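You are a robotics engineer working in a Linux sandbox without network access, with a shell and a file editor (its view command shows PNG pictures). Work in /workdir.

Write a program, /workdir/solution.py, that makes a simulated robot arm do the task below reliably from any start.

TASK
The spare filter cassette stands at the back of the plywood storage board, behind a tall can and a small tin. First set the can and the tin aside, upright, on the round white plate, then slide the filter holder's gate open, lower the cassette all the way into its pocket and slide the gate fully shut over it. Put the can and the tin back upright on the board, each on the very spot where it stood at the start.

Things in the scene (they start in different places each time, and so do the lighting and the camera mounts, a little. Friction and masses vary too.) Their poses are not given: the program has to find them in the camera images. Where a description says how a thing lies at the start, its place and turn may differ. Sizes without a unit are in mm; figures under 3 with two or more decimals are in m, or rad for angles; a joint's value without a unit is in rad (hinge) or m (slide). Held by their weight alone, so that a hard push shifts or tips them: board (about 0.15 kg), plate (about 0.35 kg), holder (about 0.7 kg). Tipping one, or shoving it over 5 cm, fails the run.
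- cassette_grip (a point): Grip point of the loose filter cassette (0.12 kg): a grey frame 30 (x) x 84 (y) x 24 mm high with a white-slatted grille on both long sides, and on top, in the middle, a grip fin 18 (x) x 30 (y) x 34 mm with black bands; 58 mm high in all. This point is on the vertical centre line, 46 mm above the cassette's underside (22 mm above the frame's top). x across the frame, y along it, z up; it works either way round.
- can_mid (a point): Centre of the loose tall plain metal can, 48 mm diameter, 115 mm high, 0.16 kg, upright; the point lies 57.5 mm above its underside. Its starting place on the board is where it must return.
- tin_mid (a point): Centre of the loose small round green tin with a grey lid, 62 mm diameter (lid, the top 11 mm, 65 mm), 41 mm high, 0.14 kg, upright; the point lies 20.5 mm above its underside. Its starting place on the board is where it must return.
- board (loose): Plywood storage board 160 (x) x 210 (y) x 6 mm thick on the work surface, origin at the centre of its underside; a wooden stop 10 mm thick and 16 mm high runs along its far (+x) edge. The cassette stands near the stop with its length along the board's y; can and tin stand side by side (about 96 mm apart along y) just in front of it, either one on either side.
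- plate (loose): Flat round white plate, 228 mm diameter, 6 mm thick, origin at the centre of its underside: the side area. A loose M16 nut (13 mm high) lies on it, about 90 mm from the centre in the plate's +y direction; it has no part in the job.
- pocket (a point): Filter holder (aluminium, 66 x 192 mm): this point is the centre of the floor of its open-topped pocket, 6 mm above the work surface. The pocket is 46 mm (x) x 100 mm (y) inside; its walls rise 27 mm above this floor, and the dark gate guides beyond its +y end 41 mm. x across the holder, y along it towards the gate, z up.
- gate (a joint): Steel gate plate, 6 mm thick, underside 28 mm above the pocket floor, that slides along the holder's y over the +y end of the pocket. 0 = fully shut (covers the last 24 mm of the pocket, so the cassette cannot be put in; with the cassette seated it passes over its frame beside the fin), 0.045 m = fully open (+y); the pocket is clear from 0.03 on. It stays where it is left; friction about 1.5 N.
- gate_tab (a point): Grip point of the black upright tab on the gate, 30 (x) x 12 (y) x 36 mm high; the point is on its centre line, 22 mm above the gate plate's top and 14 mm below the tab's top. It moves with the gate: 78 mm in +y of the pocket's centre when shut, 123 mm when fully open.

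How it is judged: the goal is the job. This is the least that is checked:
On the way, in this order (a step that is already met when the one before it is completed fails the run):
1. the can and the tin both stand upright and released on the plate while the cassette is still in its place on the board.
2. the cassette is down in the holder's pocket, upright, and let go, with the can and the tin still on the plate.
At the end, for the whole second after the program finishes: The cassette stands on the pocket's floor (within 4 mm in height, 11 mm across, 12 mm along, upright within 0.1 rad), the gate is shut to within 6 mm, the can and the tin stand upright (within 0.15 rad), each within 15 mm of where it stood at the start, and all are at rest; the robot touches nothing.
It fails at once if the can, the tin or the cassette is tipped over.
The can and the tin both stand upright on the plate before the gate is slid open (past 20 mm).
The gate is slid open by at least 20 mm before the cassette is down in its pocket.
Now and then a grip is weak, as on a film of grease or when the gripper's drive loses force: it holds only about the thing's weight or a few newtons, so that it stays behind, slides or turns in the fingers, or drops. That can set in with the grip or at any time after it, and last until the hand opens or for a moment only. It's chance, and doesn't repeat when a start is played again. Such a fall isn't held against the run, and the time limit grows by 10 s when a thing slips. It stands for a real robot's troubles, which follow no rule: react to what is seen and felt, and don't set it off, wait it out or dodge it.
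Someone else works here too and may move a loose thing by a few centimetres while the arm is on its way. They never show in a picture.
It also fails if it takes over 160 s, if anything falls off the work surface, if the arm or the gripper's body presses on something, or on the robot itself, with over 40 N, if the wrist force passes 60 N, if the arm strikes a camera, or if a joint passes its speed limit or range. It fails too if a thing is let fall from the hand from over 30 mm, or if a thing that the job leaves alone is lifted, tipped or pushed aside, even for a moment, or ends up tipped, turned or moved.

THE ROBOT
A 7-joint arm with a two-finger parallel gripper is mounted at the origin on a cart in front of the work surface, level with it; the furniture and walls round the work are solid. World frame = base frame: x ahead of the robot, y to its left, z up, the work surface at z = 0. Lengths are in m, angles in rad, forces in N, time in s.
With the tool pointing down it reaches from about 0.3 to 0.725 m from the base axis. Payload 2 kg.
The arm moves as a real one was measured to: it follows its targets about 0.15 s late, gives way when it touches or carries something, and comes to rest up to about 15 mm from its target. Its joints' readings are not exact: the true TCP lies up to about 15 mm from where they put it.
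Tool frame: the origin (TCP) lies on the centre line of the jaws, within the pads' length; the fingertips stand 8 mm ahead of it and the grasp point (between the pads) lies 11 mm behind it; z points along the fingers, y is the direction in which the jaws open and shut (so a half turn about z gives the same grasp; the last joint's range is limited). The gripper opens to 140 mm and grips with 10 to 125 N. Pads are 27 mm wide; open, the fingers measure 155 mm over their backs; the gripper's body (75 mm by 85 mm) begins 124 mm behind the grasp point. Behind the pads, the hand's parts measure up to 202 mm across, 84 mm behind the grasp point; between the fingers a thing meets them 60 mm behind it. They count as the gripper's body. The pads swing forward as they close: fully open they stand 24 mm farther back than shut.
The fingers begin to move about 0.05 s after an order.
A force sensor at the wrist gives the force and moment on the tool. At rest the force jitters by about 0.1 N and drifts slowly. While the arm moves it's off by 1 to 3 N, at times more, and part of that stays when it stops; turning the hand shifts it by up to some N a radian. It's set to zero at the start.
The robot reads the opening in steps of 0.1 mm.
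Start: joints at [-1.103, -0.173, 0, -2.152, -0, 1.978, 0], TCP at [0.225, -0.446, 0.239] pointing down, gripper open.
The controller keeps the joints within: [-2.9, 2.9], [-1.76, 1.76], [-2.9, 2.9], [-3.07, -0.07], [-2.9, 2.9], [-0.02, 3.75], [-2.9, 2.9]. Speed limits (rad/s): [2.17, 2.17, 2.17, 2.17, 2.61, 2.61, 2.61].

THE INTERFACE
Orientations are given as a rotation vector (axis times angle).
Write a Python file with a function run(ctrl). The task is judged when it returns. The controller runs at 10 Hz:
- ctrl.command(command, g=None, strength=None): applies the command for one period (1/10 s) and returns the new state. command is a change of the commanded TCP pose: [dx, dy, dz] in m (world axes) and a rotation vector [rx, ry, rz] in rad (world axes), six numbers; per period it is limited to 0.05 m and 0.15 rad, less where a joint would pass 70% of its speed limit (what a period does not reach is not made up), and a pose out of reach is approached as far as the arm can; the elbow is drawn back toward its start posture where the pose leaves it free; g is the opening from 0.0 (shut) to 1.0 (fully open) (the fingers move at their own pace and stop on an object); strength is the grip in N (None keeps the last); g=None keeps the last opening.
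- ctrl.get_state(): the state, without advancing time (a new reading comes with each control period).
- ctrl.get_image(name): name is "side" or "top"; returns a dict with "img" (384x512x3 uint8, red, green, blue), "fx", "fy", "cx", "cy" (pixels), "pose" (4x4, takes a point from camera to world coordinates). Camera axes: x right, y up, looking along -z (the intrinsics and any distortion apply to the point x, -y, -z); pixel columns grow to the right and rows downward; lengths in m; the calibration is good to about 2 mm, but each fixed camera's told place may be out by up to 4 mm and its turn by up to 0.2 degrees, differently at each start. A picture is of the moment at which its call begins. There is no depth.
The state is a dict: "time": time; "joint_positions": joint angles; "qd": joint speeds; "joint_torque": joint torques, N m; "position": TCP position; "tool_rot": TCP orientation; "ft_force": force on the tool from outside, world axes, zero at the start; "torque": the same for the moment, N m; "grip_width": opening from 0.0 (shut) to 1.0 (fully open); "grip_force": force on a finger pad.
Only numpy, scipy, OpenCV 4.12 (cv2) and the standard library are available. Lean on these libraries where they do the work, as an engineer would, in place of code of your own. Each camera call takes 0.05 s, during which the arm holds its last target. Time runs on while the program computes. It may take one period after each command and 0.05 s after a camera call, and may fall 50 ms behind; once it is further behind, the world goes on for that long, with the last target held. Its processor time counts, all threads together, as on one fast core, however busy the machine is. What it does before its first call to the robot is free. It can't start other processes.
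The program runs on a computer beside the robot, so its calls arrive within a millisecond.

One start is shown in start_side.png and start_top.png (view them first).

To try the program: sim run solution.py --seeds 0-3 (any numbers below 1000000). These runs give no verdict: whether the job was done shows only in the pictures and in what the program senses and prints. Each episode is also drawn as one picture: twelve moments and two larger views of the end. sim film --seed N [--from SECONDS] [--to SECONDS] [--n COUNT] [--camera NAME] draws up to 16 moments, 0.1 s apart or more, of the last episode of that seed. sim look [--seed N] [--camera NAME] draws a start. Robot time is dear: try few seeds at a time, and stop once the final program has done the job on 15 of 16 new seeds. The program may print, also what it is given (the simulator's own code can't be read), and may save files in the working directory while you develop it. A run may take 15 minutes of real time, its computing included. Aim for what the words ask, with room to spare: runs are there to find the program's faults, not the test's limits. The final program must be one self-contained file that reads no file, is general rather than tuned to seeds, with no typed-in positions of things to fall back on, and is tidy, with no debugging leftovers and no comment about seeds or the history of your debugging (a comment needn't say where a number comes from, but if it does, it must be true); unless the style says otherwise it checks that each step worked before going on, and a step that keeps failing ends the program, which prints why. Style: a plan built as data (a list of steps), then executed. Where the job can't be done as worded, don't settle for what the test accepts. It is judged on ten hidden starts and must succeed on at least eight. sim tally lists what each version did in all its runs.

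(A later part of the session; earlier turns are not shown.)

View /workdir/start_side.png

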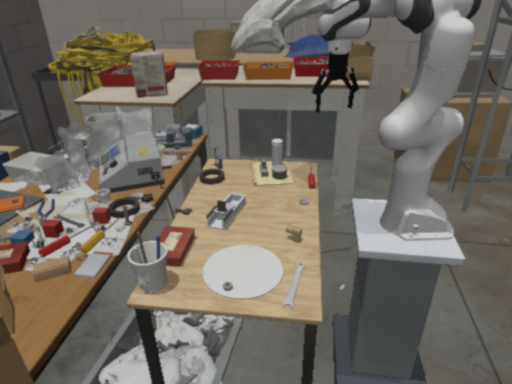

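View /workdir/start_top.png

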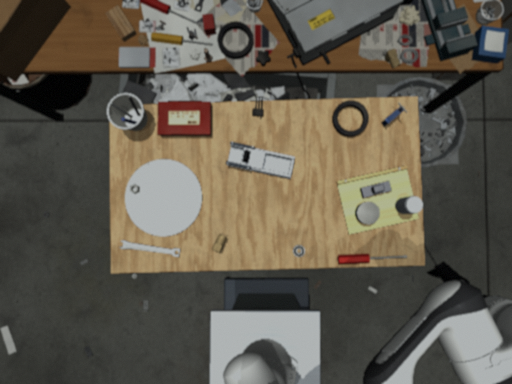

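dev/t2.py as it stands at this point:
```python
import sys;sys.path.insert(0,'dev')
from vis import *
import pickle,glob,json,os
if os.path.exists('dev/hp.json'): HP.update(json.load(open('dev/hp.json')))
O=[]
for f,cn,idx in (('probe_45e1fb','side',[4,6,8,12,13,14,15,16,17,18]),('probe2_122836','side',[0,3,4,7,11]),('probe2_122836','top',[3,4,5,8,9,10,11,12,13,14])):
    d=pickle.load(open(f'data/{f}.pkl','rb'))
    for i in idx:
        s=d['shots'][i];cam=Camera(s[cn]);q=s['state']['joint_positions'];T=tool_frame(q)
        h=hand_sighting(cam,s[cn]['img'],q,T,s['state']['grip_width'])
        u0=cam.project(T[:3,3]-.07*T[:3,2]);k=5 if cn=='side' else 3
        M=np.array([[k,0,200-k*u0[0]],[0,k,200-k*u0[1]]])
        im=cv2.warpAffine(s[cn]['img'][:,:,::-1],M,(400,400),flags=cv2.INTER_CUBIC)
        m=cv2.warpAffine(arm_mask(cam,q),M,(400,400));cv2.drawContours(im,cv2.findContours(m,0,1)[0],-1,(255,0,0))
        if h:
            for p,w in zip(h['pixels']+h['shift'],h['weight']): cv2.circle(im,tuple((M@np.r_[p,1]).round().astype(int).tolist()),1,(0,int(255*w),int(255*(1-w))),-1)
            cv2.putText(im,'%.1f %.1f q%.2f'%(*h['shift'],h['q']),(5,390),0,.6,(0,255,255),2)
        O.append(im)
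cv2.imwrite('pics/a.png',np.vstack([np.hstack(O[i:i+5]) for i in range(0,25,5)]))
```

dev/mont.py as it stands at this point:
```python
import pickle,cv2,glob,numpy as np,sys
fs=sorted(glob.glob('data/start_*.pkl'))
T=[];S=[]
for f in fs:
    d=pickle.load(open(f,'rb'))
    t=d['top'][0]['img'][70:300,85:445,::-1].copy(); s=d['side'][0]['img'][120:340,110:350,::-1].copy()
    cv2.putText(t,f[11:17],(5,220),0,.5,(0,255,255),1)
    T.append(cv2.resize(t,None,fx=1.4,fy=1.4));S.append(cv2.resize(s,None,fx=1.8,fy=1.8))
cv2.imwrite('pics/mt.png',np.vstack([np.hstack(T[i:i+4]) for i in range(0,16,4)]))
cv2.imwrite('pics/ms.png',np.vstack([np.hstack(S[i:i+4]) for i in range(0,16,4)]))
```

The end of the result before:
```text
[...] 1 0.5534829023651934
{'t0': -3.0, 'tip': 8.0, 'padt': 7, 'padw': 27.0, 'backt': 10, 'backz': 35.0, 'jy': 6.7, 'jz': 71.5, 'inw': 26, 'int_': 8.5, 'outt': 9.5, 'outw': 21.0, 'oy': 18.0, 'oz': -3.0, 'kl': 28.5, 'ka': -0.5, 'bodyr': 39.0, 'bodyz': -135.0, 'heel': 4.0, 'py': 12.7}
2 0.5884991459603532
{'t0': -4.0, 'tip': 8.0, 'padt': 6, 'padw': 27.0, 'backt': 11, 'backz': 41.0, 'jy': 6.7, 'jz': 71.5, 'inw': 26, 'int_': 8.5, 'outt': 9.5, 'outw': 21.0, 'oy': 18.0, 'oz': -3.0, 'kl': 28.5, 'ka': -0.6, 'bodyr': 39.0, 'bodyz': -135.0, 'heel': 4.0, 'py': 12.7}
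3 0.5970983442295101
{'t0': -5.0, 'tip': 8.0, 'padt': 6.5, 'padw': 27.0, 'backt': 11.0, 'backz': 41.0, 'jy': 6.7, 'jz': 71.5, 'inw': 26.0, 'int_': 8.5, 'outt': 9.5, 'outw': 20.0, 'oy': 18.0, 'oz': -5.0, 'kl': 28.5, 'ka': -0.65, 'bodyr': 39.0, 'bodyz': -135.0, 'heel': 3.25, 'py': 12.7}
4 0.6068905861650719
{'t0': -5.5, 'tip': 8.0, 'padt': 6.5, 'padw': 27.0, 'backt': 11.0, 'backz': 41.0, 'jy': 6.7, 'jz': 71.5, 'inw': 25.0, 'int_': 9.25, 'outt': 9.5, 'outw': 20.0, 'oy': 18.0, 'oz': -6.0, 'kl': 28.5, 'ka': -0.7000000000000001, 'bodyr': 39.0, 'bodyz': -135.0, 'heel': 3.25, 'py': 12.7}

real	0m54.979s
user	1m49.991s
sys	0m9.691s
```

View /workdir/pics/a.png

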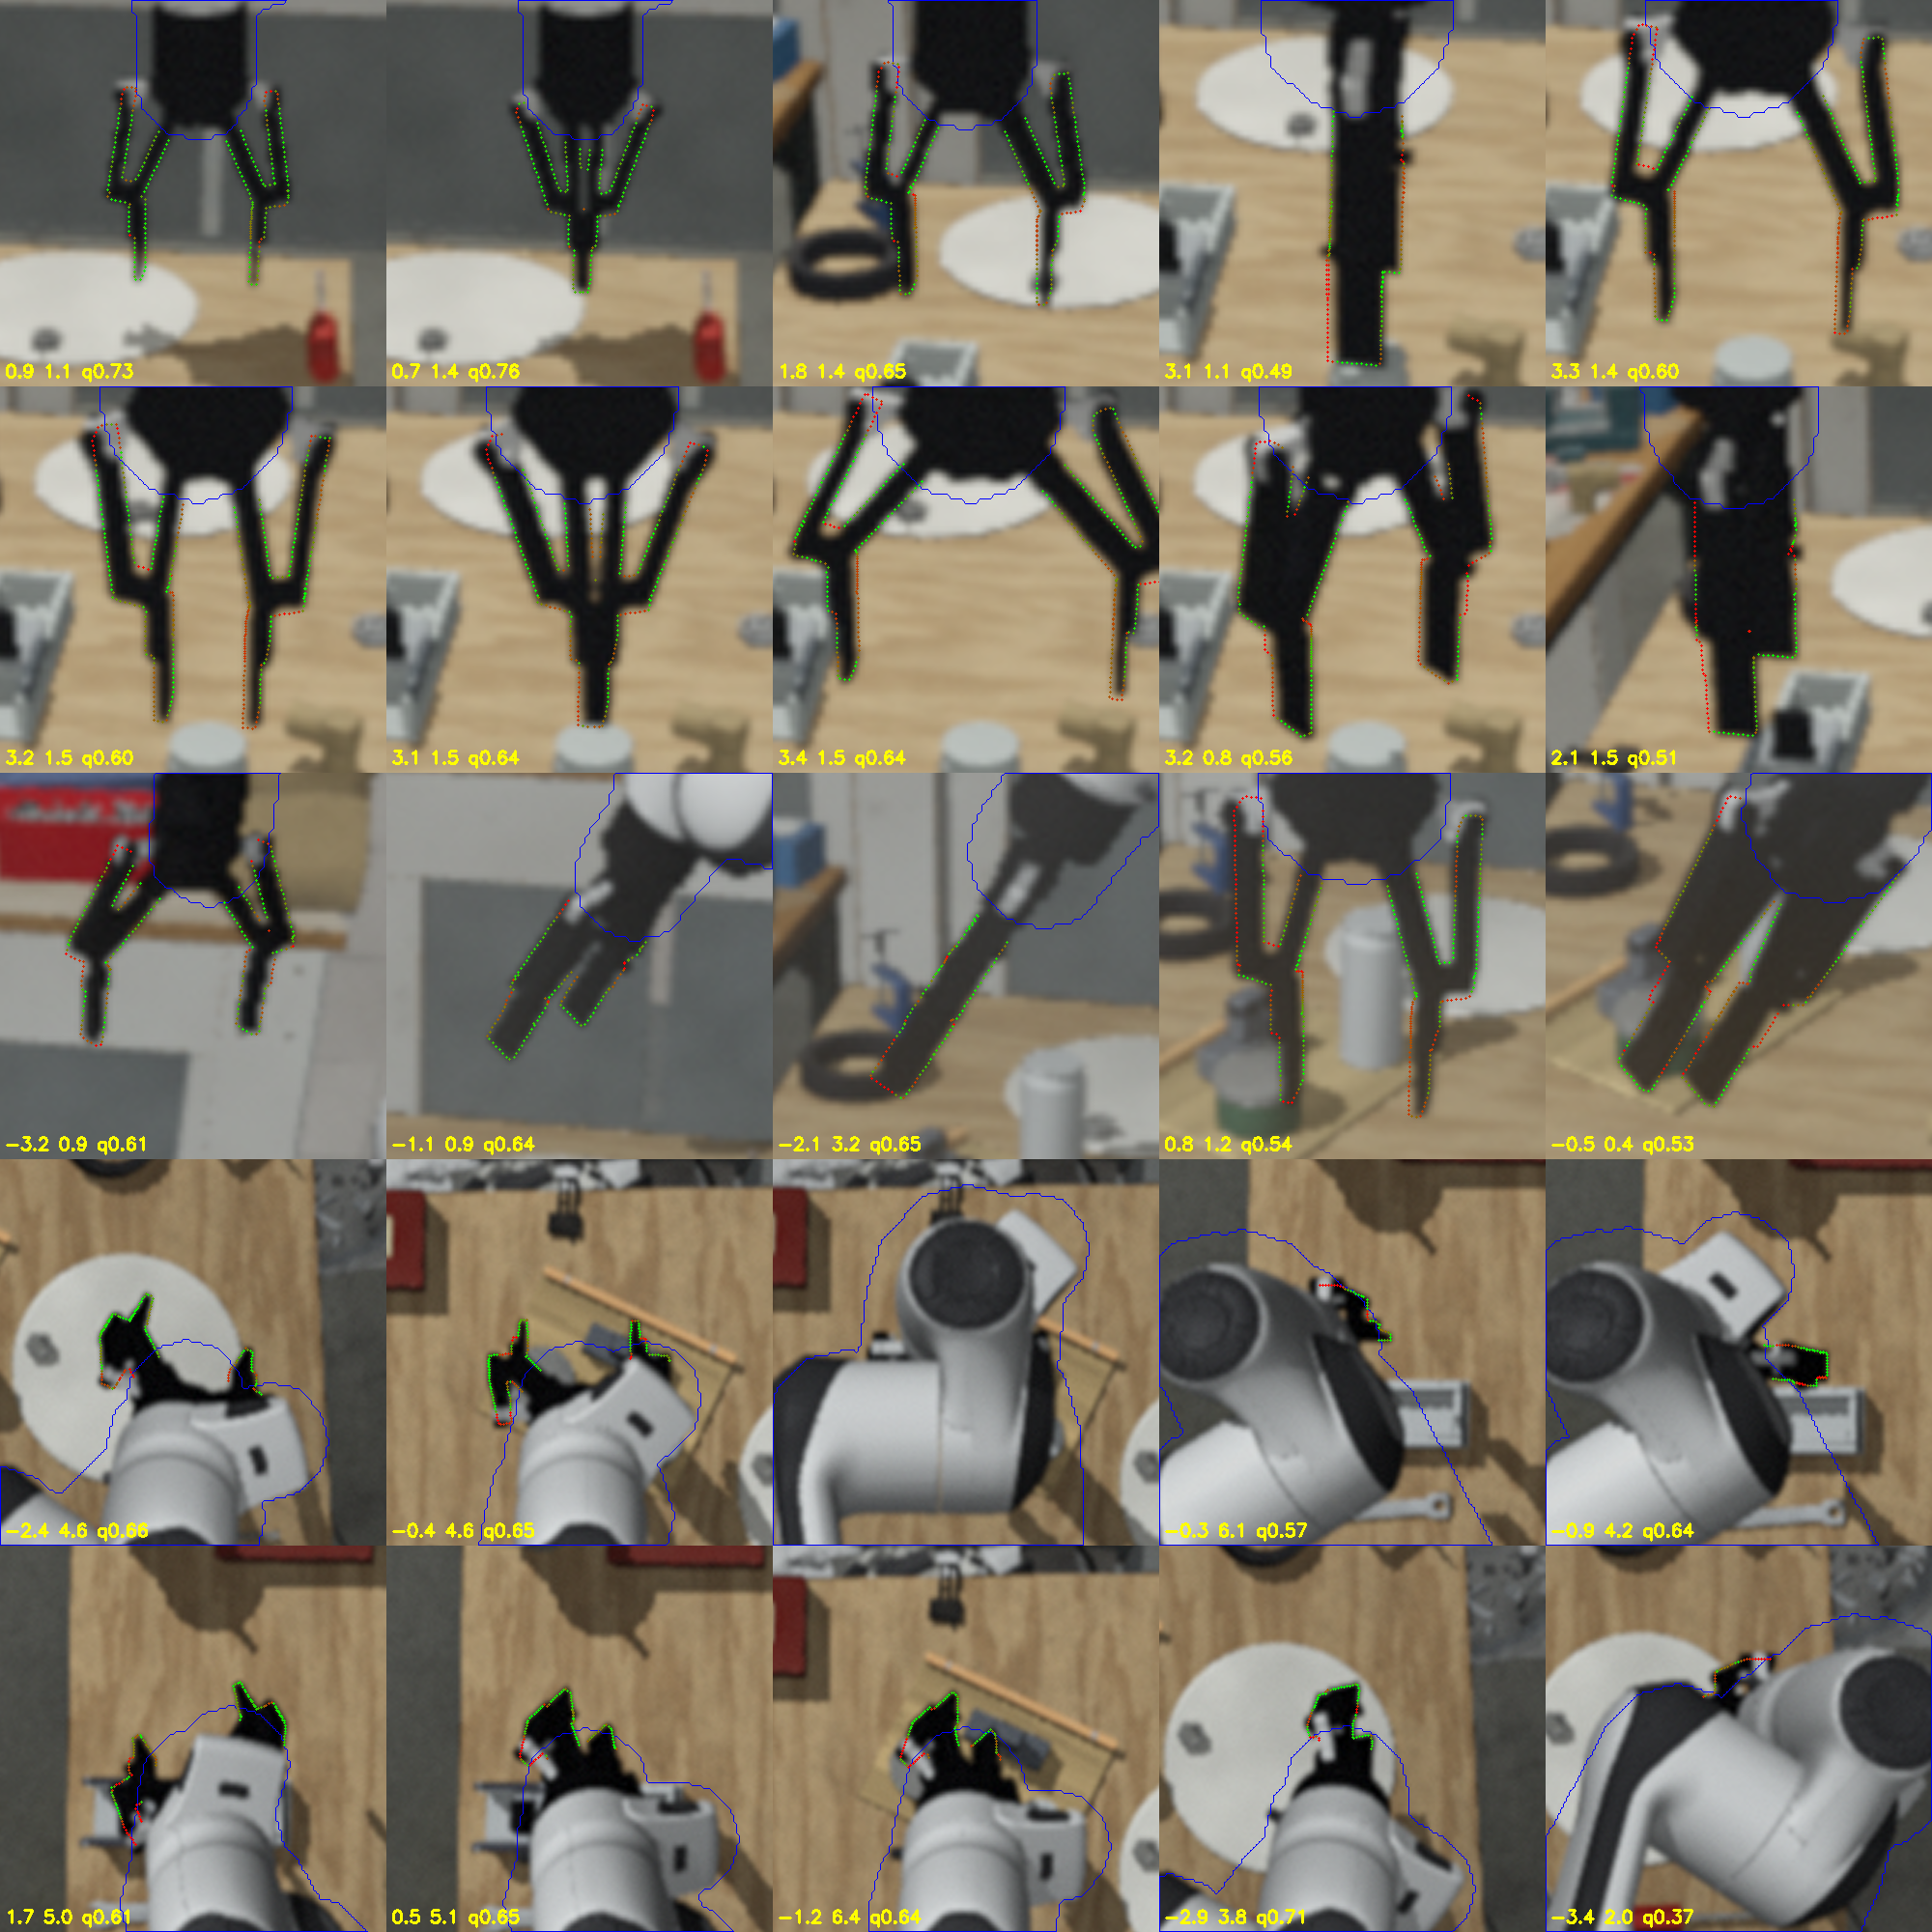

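```bash
cd /workdir; cat > solution.py <<'E'
"""Fit the spare filter cassette into its holder, clearing the can and the tin away and back.

PLAN (at the end of the file) lists the steps; run() executes and checks them one by one.
Things and fingers are located by fitting the outlines of simple solids to the pictures.
Sightings of the fingers calibrate the joint readings against the top camera, so that the
hand is steered in the same frame in which the things are measured.
Lengths are in m, except in the shape definitions, which are in mm.
"""
from collections import namedtuple
from functools import cached_property

import cv2
import numpy as np
from scipy.spatial.transform import Rotation

MM = 1e-3
UP = np.array([0.0, 0.0, 1.0])


class Setback(Exception):
    """Something went wrong that another attempt at the step may put right."""


# ---------------------------------------------------------------- geometry

def frame(position=(0, 0, 0), turn=(0, 0, 0)):
    """4x4 pose from a position and a rotation vector; stacks of them are accepted too."""
    position, turn = np.broadcast_arrays(np.asarray(position, float), np.asarray(turn, float))
    pose = np.zeros(position.shape[:-1] + (4, 4))
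    pose[..., :3, :3] = Rotation.from_rotvec(turn.copy()).as_matrix()
    pose[..., :3, 3] = position
    pose[..., 3, 3] = 1
    return pose


def upright(position, yaw):
    return frame(position, yaw * UP)


def yaw_of(pose):
    return np.arctan2(pose[1, 0], pose[0, 0])


def transform(pose, points):
    return points @ np.swapaxes(pose[..., :3, :3], -1, -2) + pose[..., None, :3, 3]


def difference(a, b):
    """Shift and turn, in world axes, that take pose b to pose a."""
    return np.r_[a[:3, 3] - b[:3, 3], Rotation.from_matrix(a[:3, :3] @ b[:3, :3].T).as_rotvec()]


def displaced(pose, change):
    """The pose shifted and turned, in world axes, about its own origin."""
    moved = frame(turn=change[..., 3:]) @ pose
    moved[..., :3, 3] = pose[:3, 3] + change[..., :3]
    return moved


def at_height(pose, z):
    return frame((0, 0, z - pose[2, 3])) @ pose


def distance(a, b):
    """Horizontal distance between two poses."""
    return np.linalg.norm(a[:2, 3] - b[:2, 3])


def grid(*axes):
    return np.stack(np.meshgrid(*axes, indexing="ij"), -1).reshape(-1, len(axes))


def span(reach, step):
    return np.arange(-round(reach / step), round(reach / step) + 1) * step


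# ---------------------------------------------------------------- shapes

def box(x, y, z):
    return grid(x, y, z) * MM


def cylinder(radius, z, sides=32):
    turn = np.arange(sides) * 2 * np.pi / sides
    return np.array([(radius * np.cos(t), radius * np.sin(t), h) for h in z for t in turn]) * MM


def bar(start, end, thickness, width):
    """A finger link between two (y, z) points of the tool frame."""
    along = (end - start) / np.linalg.norm(end - start)
    across = np.array([-along[1], along[0]]) * thickness / 2
    corners = [p + side * across for p in (start, end) for side in (-1, 1)]
    return np.array([(x, *corner) for x in (-width / 2, width / 2) for corner in corners]) * MM


# parts: convex solids; rim: a face whose edge shows inside the outline; radius: of the footprint
Shape = namedtuple("Shape", "parts rim height radius round")
SHAPES = {
    "can": Shape([cylinder(24, (0, 115))], cylinder(23.5, (115,)), 0.115, 0.024, True),
    "tin": Shape([cylinder(31, (0, 30)), cylinder(32.5, (30, 41))], cylinder(32.5, (41,)),
                 0.041, 0.033, True),
    "cassette": Shape([box((-15, 15), (-42, 42), (0, 24)), box((-9, 9), (-15, 15), (24, 58))],
                      None, 0.058, 0.045, False),
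    "plate": Shape([cylinder(114, (0, 6), 64)], None, 0.006, 0.114, True),
    "holder": Shape([box((-33, 33), (-60, 132), (0, 6)), box((-33, 33), (-60, 90), (0, 33)),
                     box((-33, -26), (56, 132), (0, 47)), box((26, 33), (56, 132), (0, 47))],
                    None, 0.076, 0.135, False),
    "tab": Shape([box((-15, 15), (-6, 6), (0, 36))], None, 0.036, 0.016, False),
}

# width: between the pads; depth: of the fingertips below the top; opening: for coming and going
Grasp = namedtuple("Grasp", "width depth opening strength")
GRASPS = {
    "can": Grasp(0.048, 0.058, 0.086, 40),
    "tin": Grasp(0.065, 0.032, 0.100, 40),
    "cassette": Grasp(0.030, 0.026, 0.062, 40),
    "tab": Grasp(0.012, 0.024, 0.044, 15),
}

DECK = 0.006                        # height of the board, of the plate and of the pocket's floor
TAB_SHUT = np.array([0, 0.078, 0.040])   # foot of the tab in the holder's frame
GATE_TRAVEL = 0.045
GRIPPER_SPAN = 0.140


def gate_tab(holder, gate):
    return holder @ frame(TAB_SHUT + (0, gate, 0))


# ---------------------------------------------------------------- robot model

LINKS = [(0, 0.333, 0), (0, 0, -1), (0, 0.316, 1), (0.0825, 0, 1), (-0.0825, 0.384, -1),
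         (0, 0, 1), (0.088, 0, 1)]      # modified Denavit-Hartenberg a, d and sin(alpha)
TOOL_LENGTH = 0.34287
POINT_DOWN = frame(turn=(np.pi, 0, 0))

# Capsules that enclose the arm: (link, point, link, point, radius)
ARM_CAPSULES = [
    (0, (0, 0, -0.33), 0, (0, 0, 0), 0.10), (1, (0, 0, 0), 2, (0, 0, 0), 0.085),
    (2, (0, 0, 0), 3, (0, 0, 0), 0.095), (3, (0, 0, 0), 4, (0, 0, 0), 0.07),
    (4, (0, 0.075, -0.14), 4, (0, 0.075, 0), 0.05), (5, (0, 0, -0.01), 6, (0, 0, 0), 0.062),
    (6, (0, 0, -0.05), 6, (0, 0, 0.10), 0.053), (6, (0, 0, 0.085), 6, (0.045, 0.045, 0.085), 0.04),
    (6, (0, 0, 0.10), 6, (0, 0, 0.175), 0.047)]


def link_frames(q):
    pose, poses = np.eye(4), []
    for (a, d, sin_alpha), angle in zip(LINKS, q):
        cos_alpha, c, s = 1 - abs(sin_alpha), np.cos(angle), np.sin(angle)
        pose = pose @ np.array([[c, -s, 0, a],
                                [s * cos_alpha, c * cos_alpha, -sin_alpha, -d * sin_alpha],
                                [s * sin_alpha, c * sin_alpha, cos_alpha, d * cos_alpha],
                                [0, 0, 0, 1]])
        poses.append(pose)
    return poses


def tool_frame(q):
    pose = link_frames(q)[-1]
    pose[:3, 3] += TOOL_LENGTH * pose[:3, 2]
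    return pose


def finger_swing(gap):
    """Angle of the fingers' 100 mm links at this gap between the pads."""
    return np.arcsin(gap / 2 / 0.1 - 0.055)


def fingertip_lead(gap):
    """How far the fingertips stand ahead of the TCP at this gap."""
    return 0.008 - 0.1 * (np.cos(finger_swing(0)) - np.cos(finger_swing(gap)))


def finger_parts(gap):
    """Convex solids of both fingers in the tool frame."""
    swing, pad, tip = finger_swing(gap), gap / 2 / MM, fingertip_lead(gap) / MM
    joint = np.array([pad + 6.7, tip - 71.5])
    pivot = joint - 100 * np.array([np.sin(swing), np.cos(swing)])
    heel = joint + (18, -6)
    knuckle = pivot + (18, -6.5) + 28.5 * np.array([np.cos(swing - 0.7), -np.sin(swing - 0.7)])
    finger = [box((-13.5, 13.5), (pad, pad + 6.5), (tip - 65, tip)),
              box((-13.5, 13.5), (pad, pad + 11), (tip - 65, tip - 41)),
              bar(joint - (4.7, 0), heel + (3, 0), 12, 21),
              bar(pivot, joint, 9.5, 27), bar(knuckle, heel, 10, 21)]
    return finger + [part * (1, -1, 1) for part in finger]


def hand_pose(position, yaw, lean=0.0):
    """Tool pointing down with its x axis at this yaw, optionally leaning away from the base."""
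    tangent = np.cross(position, UP)
    turn = lean * tangent / np.linalg.norm(tangent)
    return frame(position, turn) @ upright((0, 0, 0), yaw) @ POINT_DOWN


def grasp_pose(name, pose, yaw):
    """Tool pose for gripping a thing from above, the jaws closing along the turned y axis."""
    grasp = GRASPS[name]
    rise = SHAPES[name].height - grasp.depth + fingertip_lead(grasp.width)
    return hand_pose(pose[:3, 3] + rise * UP, yaw)


# ---------------------------------------------------------------- pictures

def sample(image, pixels):
    """Bilinear lookup at an array of (column, row) positions."""
    where = np.ascontiguousarray(pixels.reshape(len(pixels), -1, 2), np.float32)
    values = cv2.remap(image, where, None, cv2.INTER_LINEAR, borderMode=cv2.BORDER_REPLICATE)
    return values.reshape(pixels.shape[:-1] + image.shape[2:])


def gradient(image):
    return np.dstack([cv2.Sobel(image, cv2.CV_32F, dx, 1 - dx, scale=1 / 8) for dx in (1, 0)])


class Camera:
    def __init__(self, shot, error):
        told = np.asarray(shot["pose"], float)
        self.focal = np.array([shot["fx"], shot["fy"]])
        self.centre = np.array([shot["cx"], shot["cy"]])
        self.place = told[:3, 3] + error[:3]
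        self.axes = cv2.Rodrigues(error[3:])[0] @ told[:3, :3] * (1, -1, -1)

    def project(self, points):
        local = (points - self.place) @ self.axes
        return self.centre + self.focal * local[..., :2] / local[..., 2:]

    def paint(self, mask, points):
        """Mark in the mask what a convex solid covers."""
        corners = self.project(points).round().astype(np.int32)
        cv2.fillConvexPoly(mask, cv2.convexHull(corners), 1)

    def outline(self, parts, pose):
        """Points (in the parts' frame) on their common silhouette, and its outward normals."""
        hulls, points, normals = [], [], []
        for part in parts:
            pixels = self.project(transform(pose, part))
            ring = cv2.convexHull(pixels.astype(np.float32), returnPoints=False)[:, 0]
            following = np.roll(ring, -1)
            sides = pixels[following] - pixels[ring]
            lengths = np.linalg.norm(sides, axis=1) + 1e-9
            outward = sides[:, ::-1] * (1, -1) / lengths[:, None]
            hulls.append((outward, (outward * pixels[ring]).sum(1)))
            ends = np.cumsum(lengths)
            stations = np.arange(0.5, ends[-1])
            side = np.searchsorted(ends, stations)
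            share = ((ends[side] - stations) / lengths[side])[:, None]
            points.append(share * part[ring[side]] + (1 - share) * part[following[side]])
            normals.append(outward[side])
        points, normals = np.vstack(points), np.vstack(normals)
        pixels = self.project(transform(pose, points))
        beside = pixels[:, None] + normals[:, None] * np.array([[0.3], [1.5]])
        free = np.all([(beside @ n.T > d).any(2).all(1) for n, d in hulls], axis=0)
        return points[free], normals[free]


class View:
    """One picture, with the robot's posture at that moment."""
    CONTRAST = 5.0      # edge strength, in grey levels per pixel, that counts as half an edge

    def __init__(self, name, shot, state):
        self.name, self.shot = name, shot
        self.image = shot["img"].astype(np.float32)
        self.q = np.array(state["joint_positions"])
        self.gap = state["grip_width"] * GRIPPER_SPAN

    @cached_property
    def brightness(self):
        return cv2.transform(self.image, np.full((1, 3), 1 / 3))

    @cached_property
    def warmth(self):
        """High on wood, in light or shade, and near zero on the grey and white things."""
        return 130 * (self.image[..., 0] - self.image[..., 2]) / (self.brightness + 20)

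    @cached_property
    def slopes(self):
        return np.dstack([gradient(self.brightness), gradient(self.warmth)])

    def strength(self, pixels, normals, black):
        """How strongly the picture shows a black, or else a grey, thing ending at these pixels."""
        slopes = sample(self.slopes, pixels)
        brighter = slopes[..., 0] * normals[..., 0] + slopes[..., 1] * normals[..., 1]
        if black:
            return np.maximum(brighter, 0)
        warmer = slopes[..., 2] * normals[..., 0] + slopes[..., 3] * normals[..., 1]
        return np.hypot(np.maximum(warmer, 0), 0.4 * brighter)

    def likeness(self, pixels, normals, black):
        strength = self.strength(pixels, normals, black)
        return strength / (strength + 2 * self.CONTRAST)

    def edges(self, pixels, normals, black):
        """Sub-pixel position along each normal of the edge next to each pixel, and its weight."""
        steps = span(2.0, 1.0)
        profile = self.strength(pixels[:, None] + steps[:, None] * normals[:, None],
                                normals[:, None], black)
        peak = 1 + profile[:, 1:-1].argmax(1)
        before, top, after = (profile[np.arange(len(peak)), peak + k] for k in (-1, 0, 1))
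        crest = (top >= before) & (top >= after)
        bend = np.maximum(2 * top - before - after, 1e-6)
        offset = steps[peak] + crest * 0.5 * (after - before) / bend
        weight = crest * top ** 2 / (top ** 2 + self.CONTRAST ** 2) / (1 + (offset / 0.8) ** 2)
        return (pixels * normals).sum(1) + offset, weight

    def arm_mask(self, camera):
        mask = np.zeros(self.image.shape[:2], np.uint8)
        links = link_frames(self.q)
        disc = cylinder(1000, (0,), 12) @ camera.axes.T
        for link_a, a, link_b, b, radius in ARM_CAPSULES:
            ends = [(links[link] @ (*point, 1))[:3] for link, point in ((link_a, a), (link_b, b))]
            camera.paint(mask, np.vstack([end + radius * disc for end in ends]))
        return mask


def linearise(function, x):
    """Value and Jacobian of a vector function."""
    value = function(x)
    return value, np.array([function(x + step) - value for step in 1e-5 * np.eye(len(x))]).T / 1e-5


class Calibration:
    """Least-squares estimate of the errors of the joint readings and of the cameras' places.

    The top camera defines the frame. The unknowns are 7 joint offsets, the shift (x, y) and
    turn of the robot's base in that frame, and the shift and turn of the side camera.
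    """
    PRIOR = np.array([0.008] * 7 + [0.004, 0.004, 0.002] + [0.005, 0.005, 0.003] + [0.002] * 3)
    SIGHTING_ERROR = 0.15       # pixels, for a whole outline

    def __init__(self):
        self.errors = np.zeros(len(self.PRIOR))
        self.information = np.diag(self.PRIOR ** -2)

    def tool(self, q, errors=None):
        errors = self.errors if errors is None else errors
        return upright((*errors[7:9], 0), errors[9]) @ tool_frame(q + errors[:7])

    def camera(self, view, errors=None):
        errors = self.errors if errors is None else errors
        return Camera(view.shot, errors[10:] * (view.name == "side"))

    def sight_fingers(self, view, reach):
        """Learn from the fingers' outline, sought within reach pixels. True if it was seen."""
        camera, tool = self.camera(view), self.tool(view.q)
        points, normals = camera.outline(finger_parts(view.gap), tool)
        seen = sample(view.arm_mask(camera), camera.project(transform(tool, points))) == 0
        return seen.sum() >= 50 and self._absorb(
            view, points[seen], normals[seen], lambda errors: self.tool(view.q, errors), True, reach)

    def sight_thing(self, view, name, pose, reach):
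        """Learn from the side view of a thing whose pose was measured from the top."""
        points, normals = self.camera(view).outline(SHAPES[name].parts, pose)
        return self._absorb(view, points, normals, lambda errors: pose, False, reach)

    def _absorb(self, view, points, normals, pose_of, black, reach):
        def pixels(errors):
            return self.camera(view, errors).project(transform(pose_of(errors), points))

        expected = pixels(self.errors)
        shifts = grid(span(reach, 1.0), span(reach, 1.0))
        scores = view.likeness(expected + shifts[:, None], normals, black).mean(1)
        found = expected + shifts[scores.argmax()]
        value, jacobian = linearise(lambda errors: (pixels(errors) * normals).sum(1), self.errors)
        for _ in range(4):
            target, weight = view.edges(found, normals, black)
            weighted = jacobian.T * weight / (max(len(weight), 100) * self.SIGHTING_ERROR ** 2)
            information = self.information + weighted @ jacobian
            errors = self.errors + np.linalg.solve(information, weighted @ (target - value))
            found = pixels(errors)
        if weight.mean() < 0.4:
            return False
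        self.errors, self.information = errors, information
        return True


# ---------------------------------------------------------------- scene

# quality: 0 to 1, how well the visible outline matched; from_top: the top camera had a good view
Fit = namedtuple("Fit", "pose quality from_top")
ALONG_X, ALONG_Y, ALONG_Z, ABOUT_X, ABOUT_Y, ABOUT_Z = np.eye(6)
GOOD_FIT = 0.45


class Scene:
    """Where the things are, as far as the cameras have told."""
    SEARCH_AREA = np.arange(0.27, 0.78, 0.002), np.arange(-0.52, 0.52, 0.002)

    def __init__(self, calibration):
        self.calibration = calibration
        self.poses = {}

    def hidden(self, view, camera, name, pose):
        """Mask of the pixels where the robot or another thing is in front of this one."""
        mask = np.zeros(view.image.shape[:2], np.uint8)
        tool = self.calibration.tool(view.q)
        solids = [transform(tool, part) for part in finger_parts(view.gap)]
        for other, other_pose in self.poses.items():
            if view.name == "top":
                in_front = SHAPES[other].height > SHAPES[name].height and other == "can"
            else:
                in_front = distance(other_pose, frame(camera.place)) < distance(pose, frame(camera.place))
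            if in_front and other not in (name, "plate", "holder"):
                solids += [transform(other_pose, part) for part in SHAPES[other].parts]
        for solid in solids:
            camera.paint(mask, solid)
        return cv2.dilate(mask, np.ones((3, 3), np.uint8)) | view.arm_mask(camera)

    def fit(self, views, name, start, freedoms):
        """Best pose of a thing near start. freedoms: (world direction, reach, step) for each."""
        shape, black = SHAPES[name], name == "tab"
        basis = np.array([direction for direction, _, _ in freedoms])
        cameras = [self.calibration.camera(view) for view in views]
        masks = [self.hidden(view, camera, name, start) for view, camera in zip(views, cameras)]

        def contour(camera, pose):
            pieces = [shape.parts] + ([] if shape.rim is None else [[shape.rim]])
            return map(np.vstack, zip(*(camera.outline(parts, pose) for parts in pieces)))

        changes = grid(*(span(reach, step) for _, reach, step in freedoms))
        candidates, scores = displaced(start, changes @ basis), 0
        for view, camera, mask in zip(views, cameras, masks):
            points, normals = contour(camera, start)
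            few = slice(None, None, 1 + len(points) // 70)
            pixels = camera.project(transform(candidates, points[few]))
            likeness = view.likeness(pixels, normals[few], black)
            scores = scores + np.where(sample(mask, pixels), 0.25, likeness).mean(1)
        pose = candidates[scores.argmax()]

        stiffness = np.diag([0.05 / step ** 2 for _, _, step in freedoms])
        contours = [tuple(contour(camera, pose)) for camera in cameras]
        for _ in range(5):
            information, pull, matched, visible, from_top = stiffness, 0, 0, 0, False
            for view, camera, mask, (points, normals) in zip(views, cameras, masks, contours):
                def pixels_at(change):
                    return camera.project(transform(displaced(pose, change @ basis), points))

                pixels = pixels_at(np.zeros(len(basis)))
                value, jacobian = linearise(lambda change: (pixels_at(change) * normals).sum(1),
                                            np.zeros(len(basis)))
                seen = sample(mask, pixels) == 0
                target, weight = view.edges(pixels, normals, black)
                weighted = jacobian.T * weight * seen * (1.0 if view.name == "top" else 0.3)
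                information = information + weighted @ jacobian
                pull = pull + weighted @ (target - value)
                matched += (weight * seen).mean()
                visible += seen.mean()
                from_top |= view.name == "top" and seen.mean() > 0.75
            pose = displaced(pose, np.linalg.solve(information, pull) @ basis)
        return Fit(pose, matched / max(visible, 0.35), from_top)

    def find(self, views, name, start, reach, any_height=False):
        """Fit a thing that stands upright within reach of start."""
        freedoms = [(ALONG_X, reach, 0.003), (ALONG_Y, reach, 0.003)]
        if not SHAPES[name].round:
            step = 0.005 / SHAPES[name].radius
            freedoms.append((ABOUT_Z, 3 * step, step))
        if any_height:
            freedoms.append((ALONG_Z, 0, 0.003))
        return self.fit(views, name, start, freedoms)

    def gate(self, views):
        """How far the gate is open, or None if its tab is not seen."""
        holder = self.poses["holder"]
        slide = [(np.r_[holder[:3, 1], 0, 0, 0], GATE_TRAVEL / 2 + 0.008, 0.002),
                 (np.r_[holder[:3, 0], 0, 0, 0], 0, 0.002)]
        fit = self.fit(views, "tab", gate_tab(holder, GATE_TRAVEL / 2), slide)
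        gate = (np.linalg.inv(holder) @ fit.pose)[1, 3] - TAB_SHUT[1]
        return gate if fit.quality > GOOD_FIT else None

    def candidates(self, top, name, count):
        """Poses at which the top view shows a grey patch of the thing's size, ringed by wood."""
        shape = SHAPES[name]
        xs, ys = self.SEARCH_AREA
        base = 0 if name in ("plate", "holder") else DECK
        body = shape.parts[0]
        level = base + {"can": 0.8, "tin": 0.8, "plate": 1}.get(name, 0.35) * shape.height
        ground = grid(xs, ys, [level]).reshape(len(xs), len(ys), 3)
        warmth = sample(top.warmth, self.calibration.camera(top).project(ground))
        grey = np.clip(1.5 - 2 * warmth / np.percentile(warmth, 65), 0, 1).astype(np.float32)
        cells = span(shape.radius + 0.016, 0.002)
        scores, yaws = [], [0.0] if shape.round else span(0.9, 0.06)
        for yaw in yaws:
            patch = np.zeros((len(cells), len(cells)), np.uint8)
            corners = transform(upright((0, 0, 0), yaw), body)[:, 1::-1] / 0.002 + len(cells) // 2
            cv2.fillConvexPoly(patch, cv2.convexHull(corners.round().astype(np.int32)), 1)
            gap = cv2.distanceTransform(1 - patch, cv2.DIST_L2, 3)
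            ring = (gap > 1) & (gap < 6)
            scores.append(cv2.filter2D(grey, -1, patch / patch.sum() - ring / ring.sum(),
                                       borderType=cv2.BORDER_REPLICATE))
        best, turn = np.max(scores, 0), np.argmax(scores, 0)
        poses = []
        for _ in range(count):
            i, j = np.unravel_index(best.argmax(), best.shape)
            poses.append(upright((xs[i], ys[j], base), yaws[turn[i, j]]))
            cv2.circle(best, (int(j), int(i)), 20, -1.0, -1)
        return poses

    def survey(self, top, side):
        """Find everything from scratch, and tie the side camera to the top one."""
        self.poses = {}
        for name, count in (("plate", 1), ("holder", 1), ("cassette", 2), ("can", 6), ("tin", 6)):
            starts = self.candidates(top, name, count)
            if name in ("can", "tin"):
                taken = self.poses.get("can", self.poses["cassette"])
                starts = [start for start in starts if distance(start, taken) > 0.04
                          and 0.04 < distance(start, self.poses["cassette"]) < 0.15]
            views = [top] if count == 1 else [top, side]
            fits = [self.find(views, name, start, 0.012) for start in starts]
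            best = max(fits, key=lambda fit: fit.quality, default=None)
            if best is None or best.quality < GOOD_FIT:
                raise Setback(f"the {name} is not to be seen")
            self.poses[name] = best.pose
            if count == 1:
                self.calibration.sight_thing(side, name, best.pose, 5)
        for name in ("can", "tin", "cassette"):
            pose = self.find([top], name, self.poses[name], 0.003).pose
            self.calibration.sight_thing(side, name, pose, 1)
            self.poses[name] = pose

    def nut_direction(self, top):
        """Bearing from the plate's centre of the nut: the small dark mark near the plate's rim."""
        bearings = span(np.pi, 0.02)
        ring = np.c_[np.cos(bearings), np.sin(bearings), 0 * bearings] * 0.09 + 0.015 * UP
        marks = cv2.morphologyEx(top.brightness, cv2.MORPH_BLACKHAT, np.ones((11, 11), np.uint8))
        pixels = self.calibration.camera(top).project(ring + self.poses["plate"][:3, 3])
        return bearings[sample(cv2.GaussianBlur(marks, (0, 0), 2.5), pixels).argmax()]
E
cat > dev/draw.py <<'E'
import sys;sys.path.insert(0,'.')
from solution import *
import pickle,glob
np.set_printoptions(precision=1,suppress=True,linewidth=200)
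def overlay(view,cal,poses,centre,k=4,size=400,label='',fingers=False):
    cam=cal.camera(view);u0=cam.project(centre)
    M=np.array([[k,0,size/2-k*u0[0]],[0,k,size/2-k*u0[1]]])
    im=cv2.warpAffine(view.shot['img'][:,:,::-1],M,(size,size),flags=cv2.INTER_CUBIC)
    items=[(SHAPES[n].parts,p,n=='tab') for n,p in poses.items()]
    if fingers: items.append((finger_parts(view.gap),cal.tool(view.q),True))
    for parts,p,b in items:
        pts,nr=cam.outline(parts,p);u=cam.project(transform(p,pts));_,W=view.edges(u,nr,b)
        for a,w in zip(u,W): cv2.circle(im,tuple((M@np.r_[a,1]).round().astype(int).tolist()),1,(0,int(255*w),int(255*(1-w))),-1)
    cv2.putText(im,label,(5,size-8),0,.5,(0,255,255),1);return im
def sheet(O,n,f='pics/a.png'):
    O=O+[O[0]*0]*(-len(O)%n);cv2.imwrite(f,np.vstack([np.hstack(O[i:i+n]) for i in range(0,len(O),n)]))
E
cat > dev/t4.py <<'E'
import sys;sys.path.insert(0,'dev')
from draw import *
import time
O=[]
for f in sorted(glob.glob('data/start_*.pkl')):
    d=pickle.load(open(f,'rb'));top,side=[View(n,d[n][0],d['state']) for n in('top','side')]
    cal=Calibration();sc=Scene(cal);t=time.process_time()
    try: sc.survey(top,side)
    except Setback as e: print(f,e);continue
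    t=time.process_time()-t
    print(f[11:17],'%.2fs'%t,cal.errors[10:]*1e3,'gate',[None if g is None else round(g*1e3,1) for g in (sc.gate([top]),sc.gate([side]))],'nut %.2f'%sc.nut_direction(top),'ct %.0f'%(1e3*distance(sc.poses['can'],sc.poses['tin'])))
    s=''
    for n,p in sc.poses.items():
        a=sc.find([top],n,p,.003);b=sc.find([side],n,p,.054);s+=' %s %.2f %.2f %s'%(n[:3],a.quality,b.quality,(b.pose-p)[:2,3]*1e3)
    print('     ',s)
    for v in(top,side): O.append(overlay(v,cal,sc.poses,sc.poses['cassette'][:3,3]-[.03,0,-.02],k=4,size=330,label=f[11:17]))
sheet(O,6)
E
OMP_NUM_THREADS=1 python3 dev/t4.py
```

View /workdir/pics/a.png

```text
122836 2.19s [-9.1 -0.4 -0.3  0.7  1.1 -3. ] gate [np.float64(2.8), np.float64(7.3)] nut 1.36 ct 123
       pla 0.88 0.87 [ 0.4 -0.4] hol 0.89 0.76 [0.1 0.7] cas 0.74 0.71 [-0.8  3.8] can 0.76 0.57 [ 0.7 -2.5] tin 0.88 0.43 [ 1.6 -0.8]
16d799 2.02s [ 0.9  2.6  1.4 -0.1 -0.5  0.3] gate [np.float64(-1.9), np.float64(4.0)] nut 1.46 ct 96
       pla 0.91 0.88 [-0.8 -0.7] hol 0.79 0.76 [-0.2  0.4] cas 0.81 0.49 [-7.   1.9] can 0.74 0.68 [0.7 1.3] tin 0.89 0.67 [1.2 4.8]
3a3775 2.00s [ 3.7  4.3  0.8  0.2 -0.5 -0.3] gate [np.float64(-0.9), np.float64(1.1)] nut 1.26 ct 96
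       pla 0.89 0.80 [-0.3 -0. ] hol 0.88 0.82 [0.3 0.3] cas 0.65 0.65 [ 0.8 -2.5] can 0.79 0.78 [0.2 0.5] tin 0.80 0.49 [1.  1.4]
3d4ee8 2.17s [-0.8  3.3  1.   0.2 -0.1 -0.9] gate [np.float64(-1.5), np.float64(4.3)] nut 1.28 ct 111
       pla 0.94 0.84 [ 0.2 -0. ] hol 0.86 0.65 [ 0.1 -0. ] cas 0.63 0.59 [0.3 2.1] can 0.66 0.65 [ 1.  -0.2] tin 0.80 0.49 [1.9 3. ]
45e1fb 1.58s [-2.7  6.4  1.6  1.5  0.3  0.6] gate [np.float64(-0.4), np.float64(5.0)] nut 1.50 ct 94
       pla 0.92 0.87 [-0.2 -1.5] hol 0.83 0.79 [ 0.6 -0.5] cas 0.80 0.67 [-0.1 -0.3] can 0.69 0.72 [0.2 2.8] tin 0.72 0.57 [-0.5  5.7]
4a7d31 1.56s [-1.5 -0.8  0.7 -0.2  0.1  1.6] gate [np.float64(2.7), np.float64(8.5)] nut 1.54 ct 95
       pla 0.86 0.87 [-0.3 -0.5] hol 0.85 0.81 [0.5 1.3] cas 0.85 0.68 [-1.1 -0.2] can 0.73 0.71 [-0.7 -1. ] tin 0.73 0.40 [-4.9  4.2]
5c8368 1.95s [ 0.4  1.5  0.9  0.5 -0.2 -0.8] gate [np.float64(1.9), np.float64(3.9)] nut 1.86 ct 109
       pla 0.90 0.78 [-0.2  0.3] hol 0.81 0.65 [ 0.7 -2.4] cas 0.59 0.74 [-2.9 -3. ] can 0.71 0.63 [ 0.  -2.6] tin 0.78 0.76 [0.9 1.5]
90043f 2.27s [ 0.6  6.  -0.9  2.  -0.2 -0.9] gate [np.float64(1.4), np.float64(7.6)] nut 1.48 ct 90
       pla 0.93 0.87 [-0.2 -1.3] hol 0.83 0.75 [0.4 0.2] cas 0.80 0.69 [-0.8  2.3] can 0.74 0.66 [ 0.5 -0.3] tin 0.85 0.49 [1.4 3.2]
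95ddfc 2.63s [-4.9  6.7  2.4 -0.1  0.2 -0.5] gate [np.float64(2.6), np.float64(8.1)] nut 1.82 ct 95
       pla 0.87 0.85 [-0.  -0.8] hol 0.88 0.74 [0.6 0.3] cas 0.77 0.74 [ 0.  -0.5] can 0.74 0.71 [-0.1  1.7] tin 0.69 0.56 [-0.6  4. ]
b26cec 1.96s [ 0.   3.1  0.8  0.4 -0.2 -1.3] gate [np.float64(-2.0), np.float64(1.9)] nut 1.22 ct 85
       pla 0.89 0.78 [-0.7  0.2] hol 0.80 0.66 [ 2.4 -1.7] cas 0.59 0.52 [1.7 0.7] can 0.73 0.66 [ 0.9 -2.1] tin 0.76 0.50 [ 4.5 -0. ]
beed2e 1.99s [-1.1  2.1  0.2  1.3  0.2  0.5] gate [np.float64(2.1), np.float64(7.5)] nut 1.30 ct 93
       pla 0.88 0.89 [-0.8 -1.1] hol 0.83 0.69 [0.9 2.2] cas 0.79 0.65 [-0.9  0.6] can 0.76 0.51 [-0.1  2.8] tin 0.79 0.65 [0.9 6.9]
d6fdb2 2.08s [ 2.2  2.   4.5 -2.3 -1.1 -0.7] gate [np.float64(-0.1), np.float64(3.4)] nut 1.92 ct 96
       pla 0.91 0.73 [-0.2  0.1] hol 0.81 0.74 [0.9 0.2] cas 0.73 0.65 [2.7 1. ] can 0.71 0.65 [0.9 0.2] tin 0.70 0.47 [4.3 2.8]
e06492 2.32s [ 0.   2.5  2.5 -1.3 -0.3 -0.7] gate [np.float64(-1.2), np.float64(5.2)] nut 1.88 ct 100
       pla 0.90 0.72 [-0.2  0. ] hol 0.81 0.79 [ 0.8 -0.4] cas 0.65 0.68 [-0.5  0.9] can 0.77 0.61 [ 0.3 -0.1] tin 0.78 0.51 [2.  2.2]
e8fa86 2.01s [-3.   3.8  2.8 -0.5  0.1 -2.4] gate [np.float64(3.1), np.float64(4.3)] nut 1.30 ct 115
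       pla 0.93 0.73 [-0.5  0.1] hol 0.81 0.79 [ 2.7 -1.2] cas 0.72 0.77 [-3.  -2.8] can 0.74 0.60 [0.4 1.4] tin 0.85 0.71 [2.1 4.3]
f816fe 1.91s [ 3.8  0.8  3.6 -1.7 -0.9 -0.2] gate [np.float64(6.4), np.float64(6.2)] nut 1.66 ct 95
       pla 0.89 0.79 [-0.3  0.1] hol 0.86 0.80 [1.2 0.2] cas 0.65 0.63 [ 1.5 -2.3] can 0.74 0.65 [ 0.2 -0.7] tin 0.70 0.42 [ 3.8 -2.8]
ffe44b 2.03s [-1.2  2.1  4.3 -2.2 -0.3 -1.6] gate [np.float64(5.4), np.float64(6.6)] nut 1.22 ct 98
       pla 0.90 0.80 [-0.4  0.1] hol 0.82 0.81 [1.6 3.7] cas 0.81 0.68 [-0.9  4.2] can 0.84 0.62 [0.4 0.6] tin 0.88 0.34 [ 1.7 -0.9]
```

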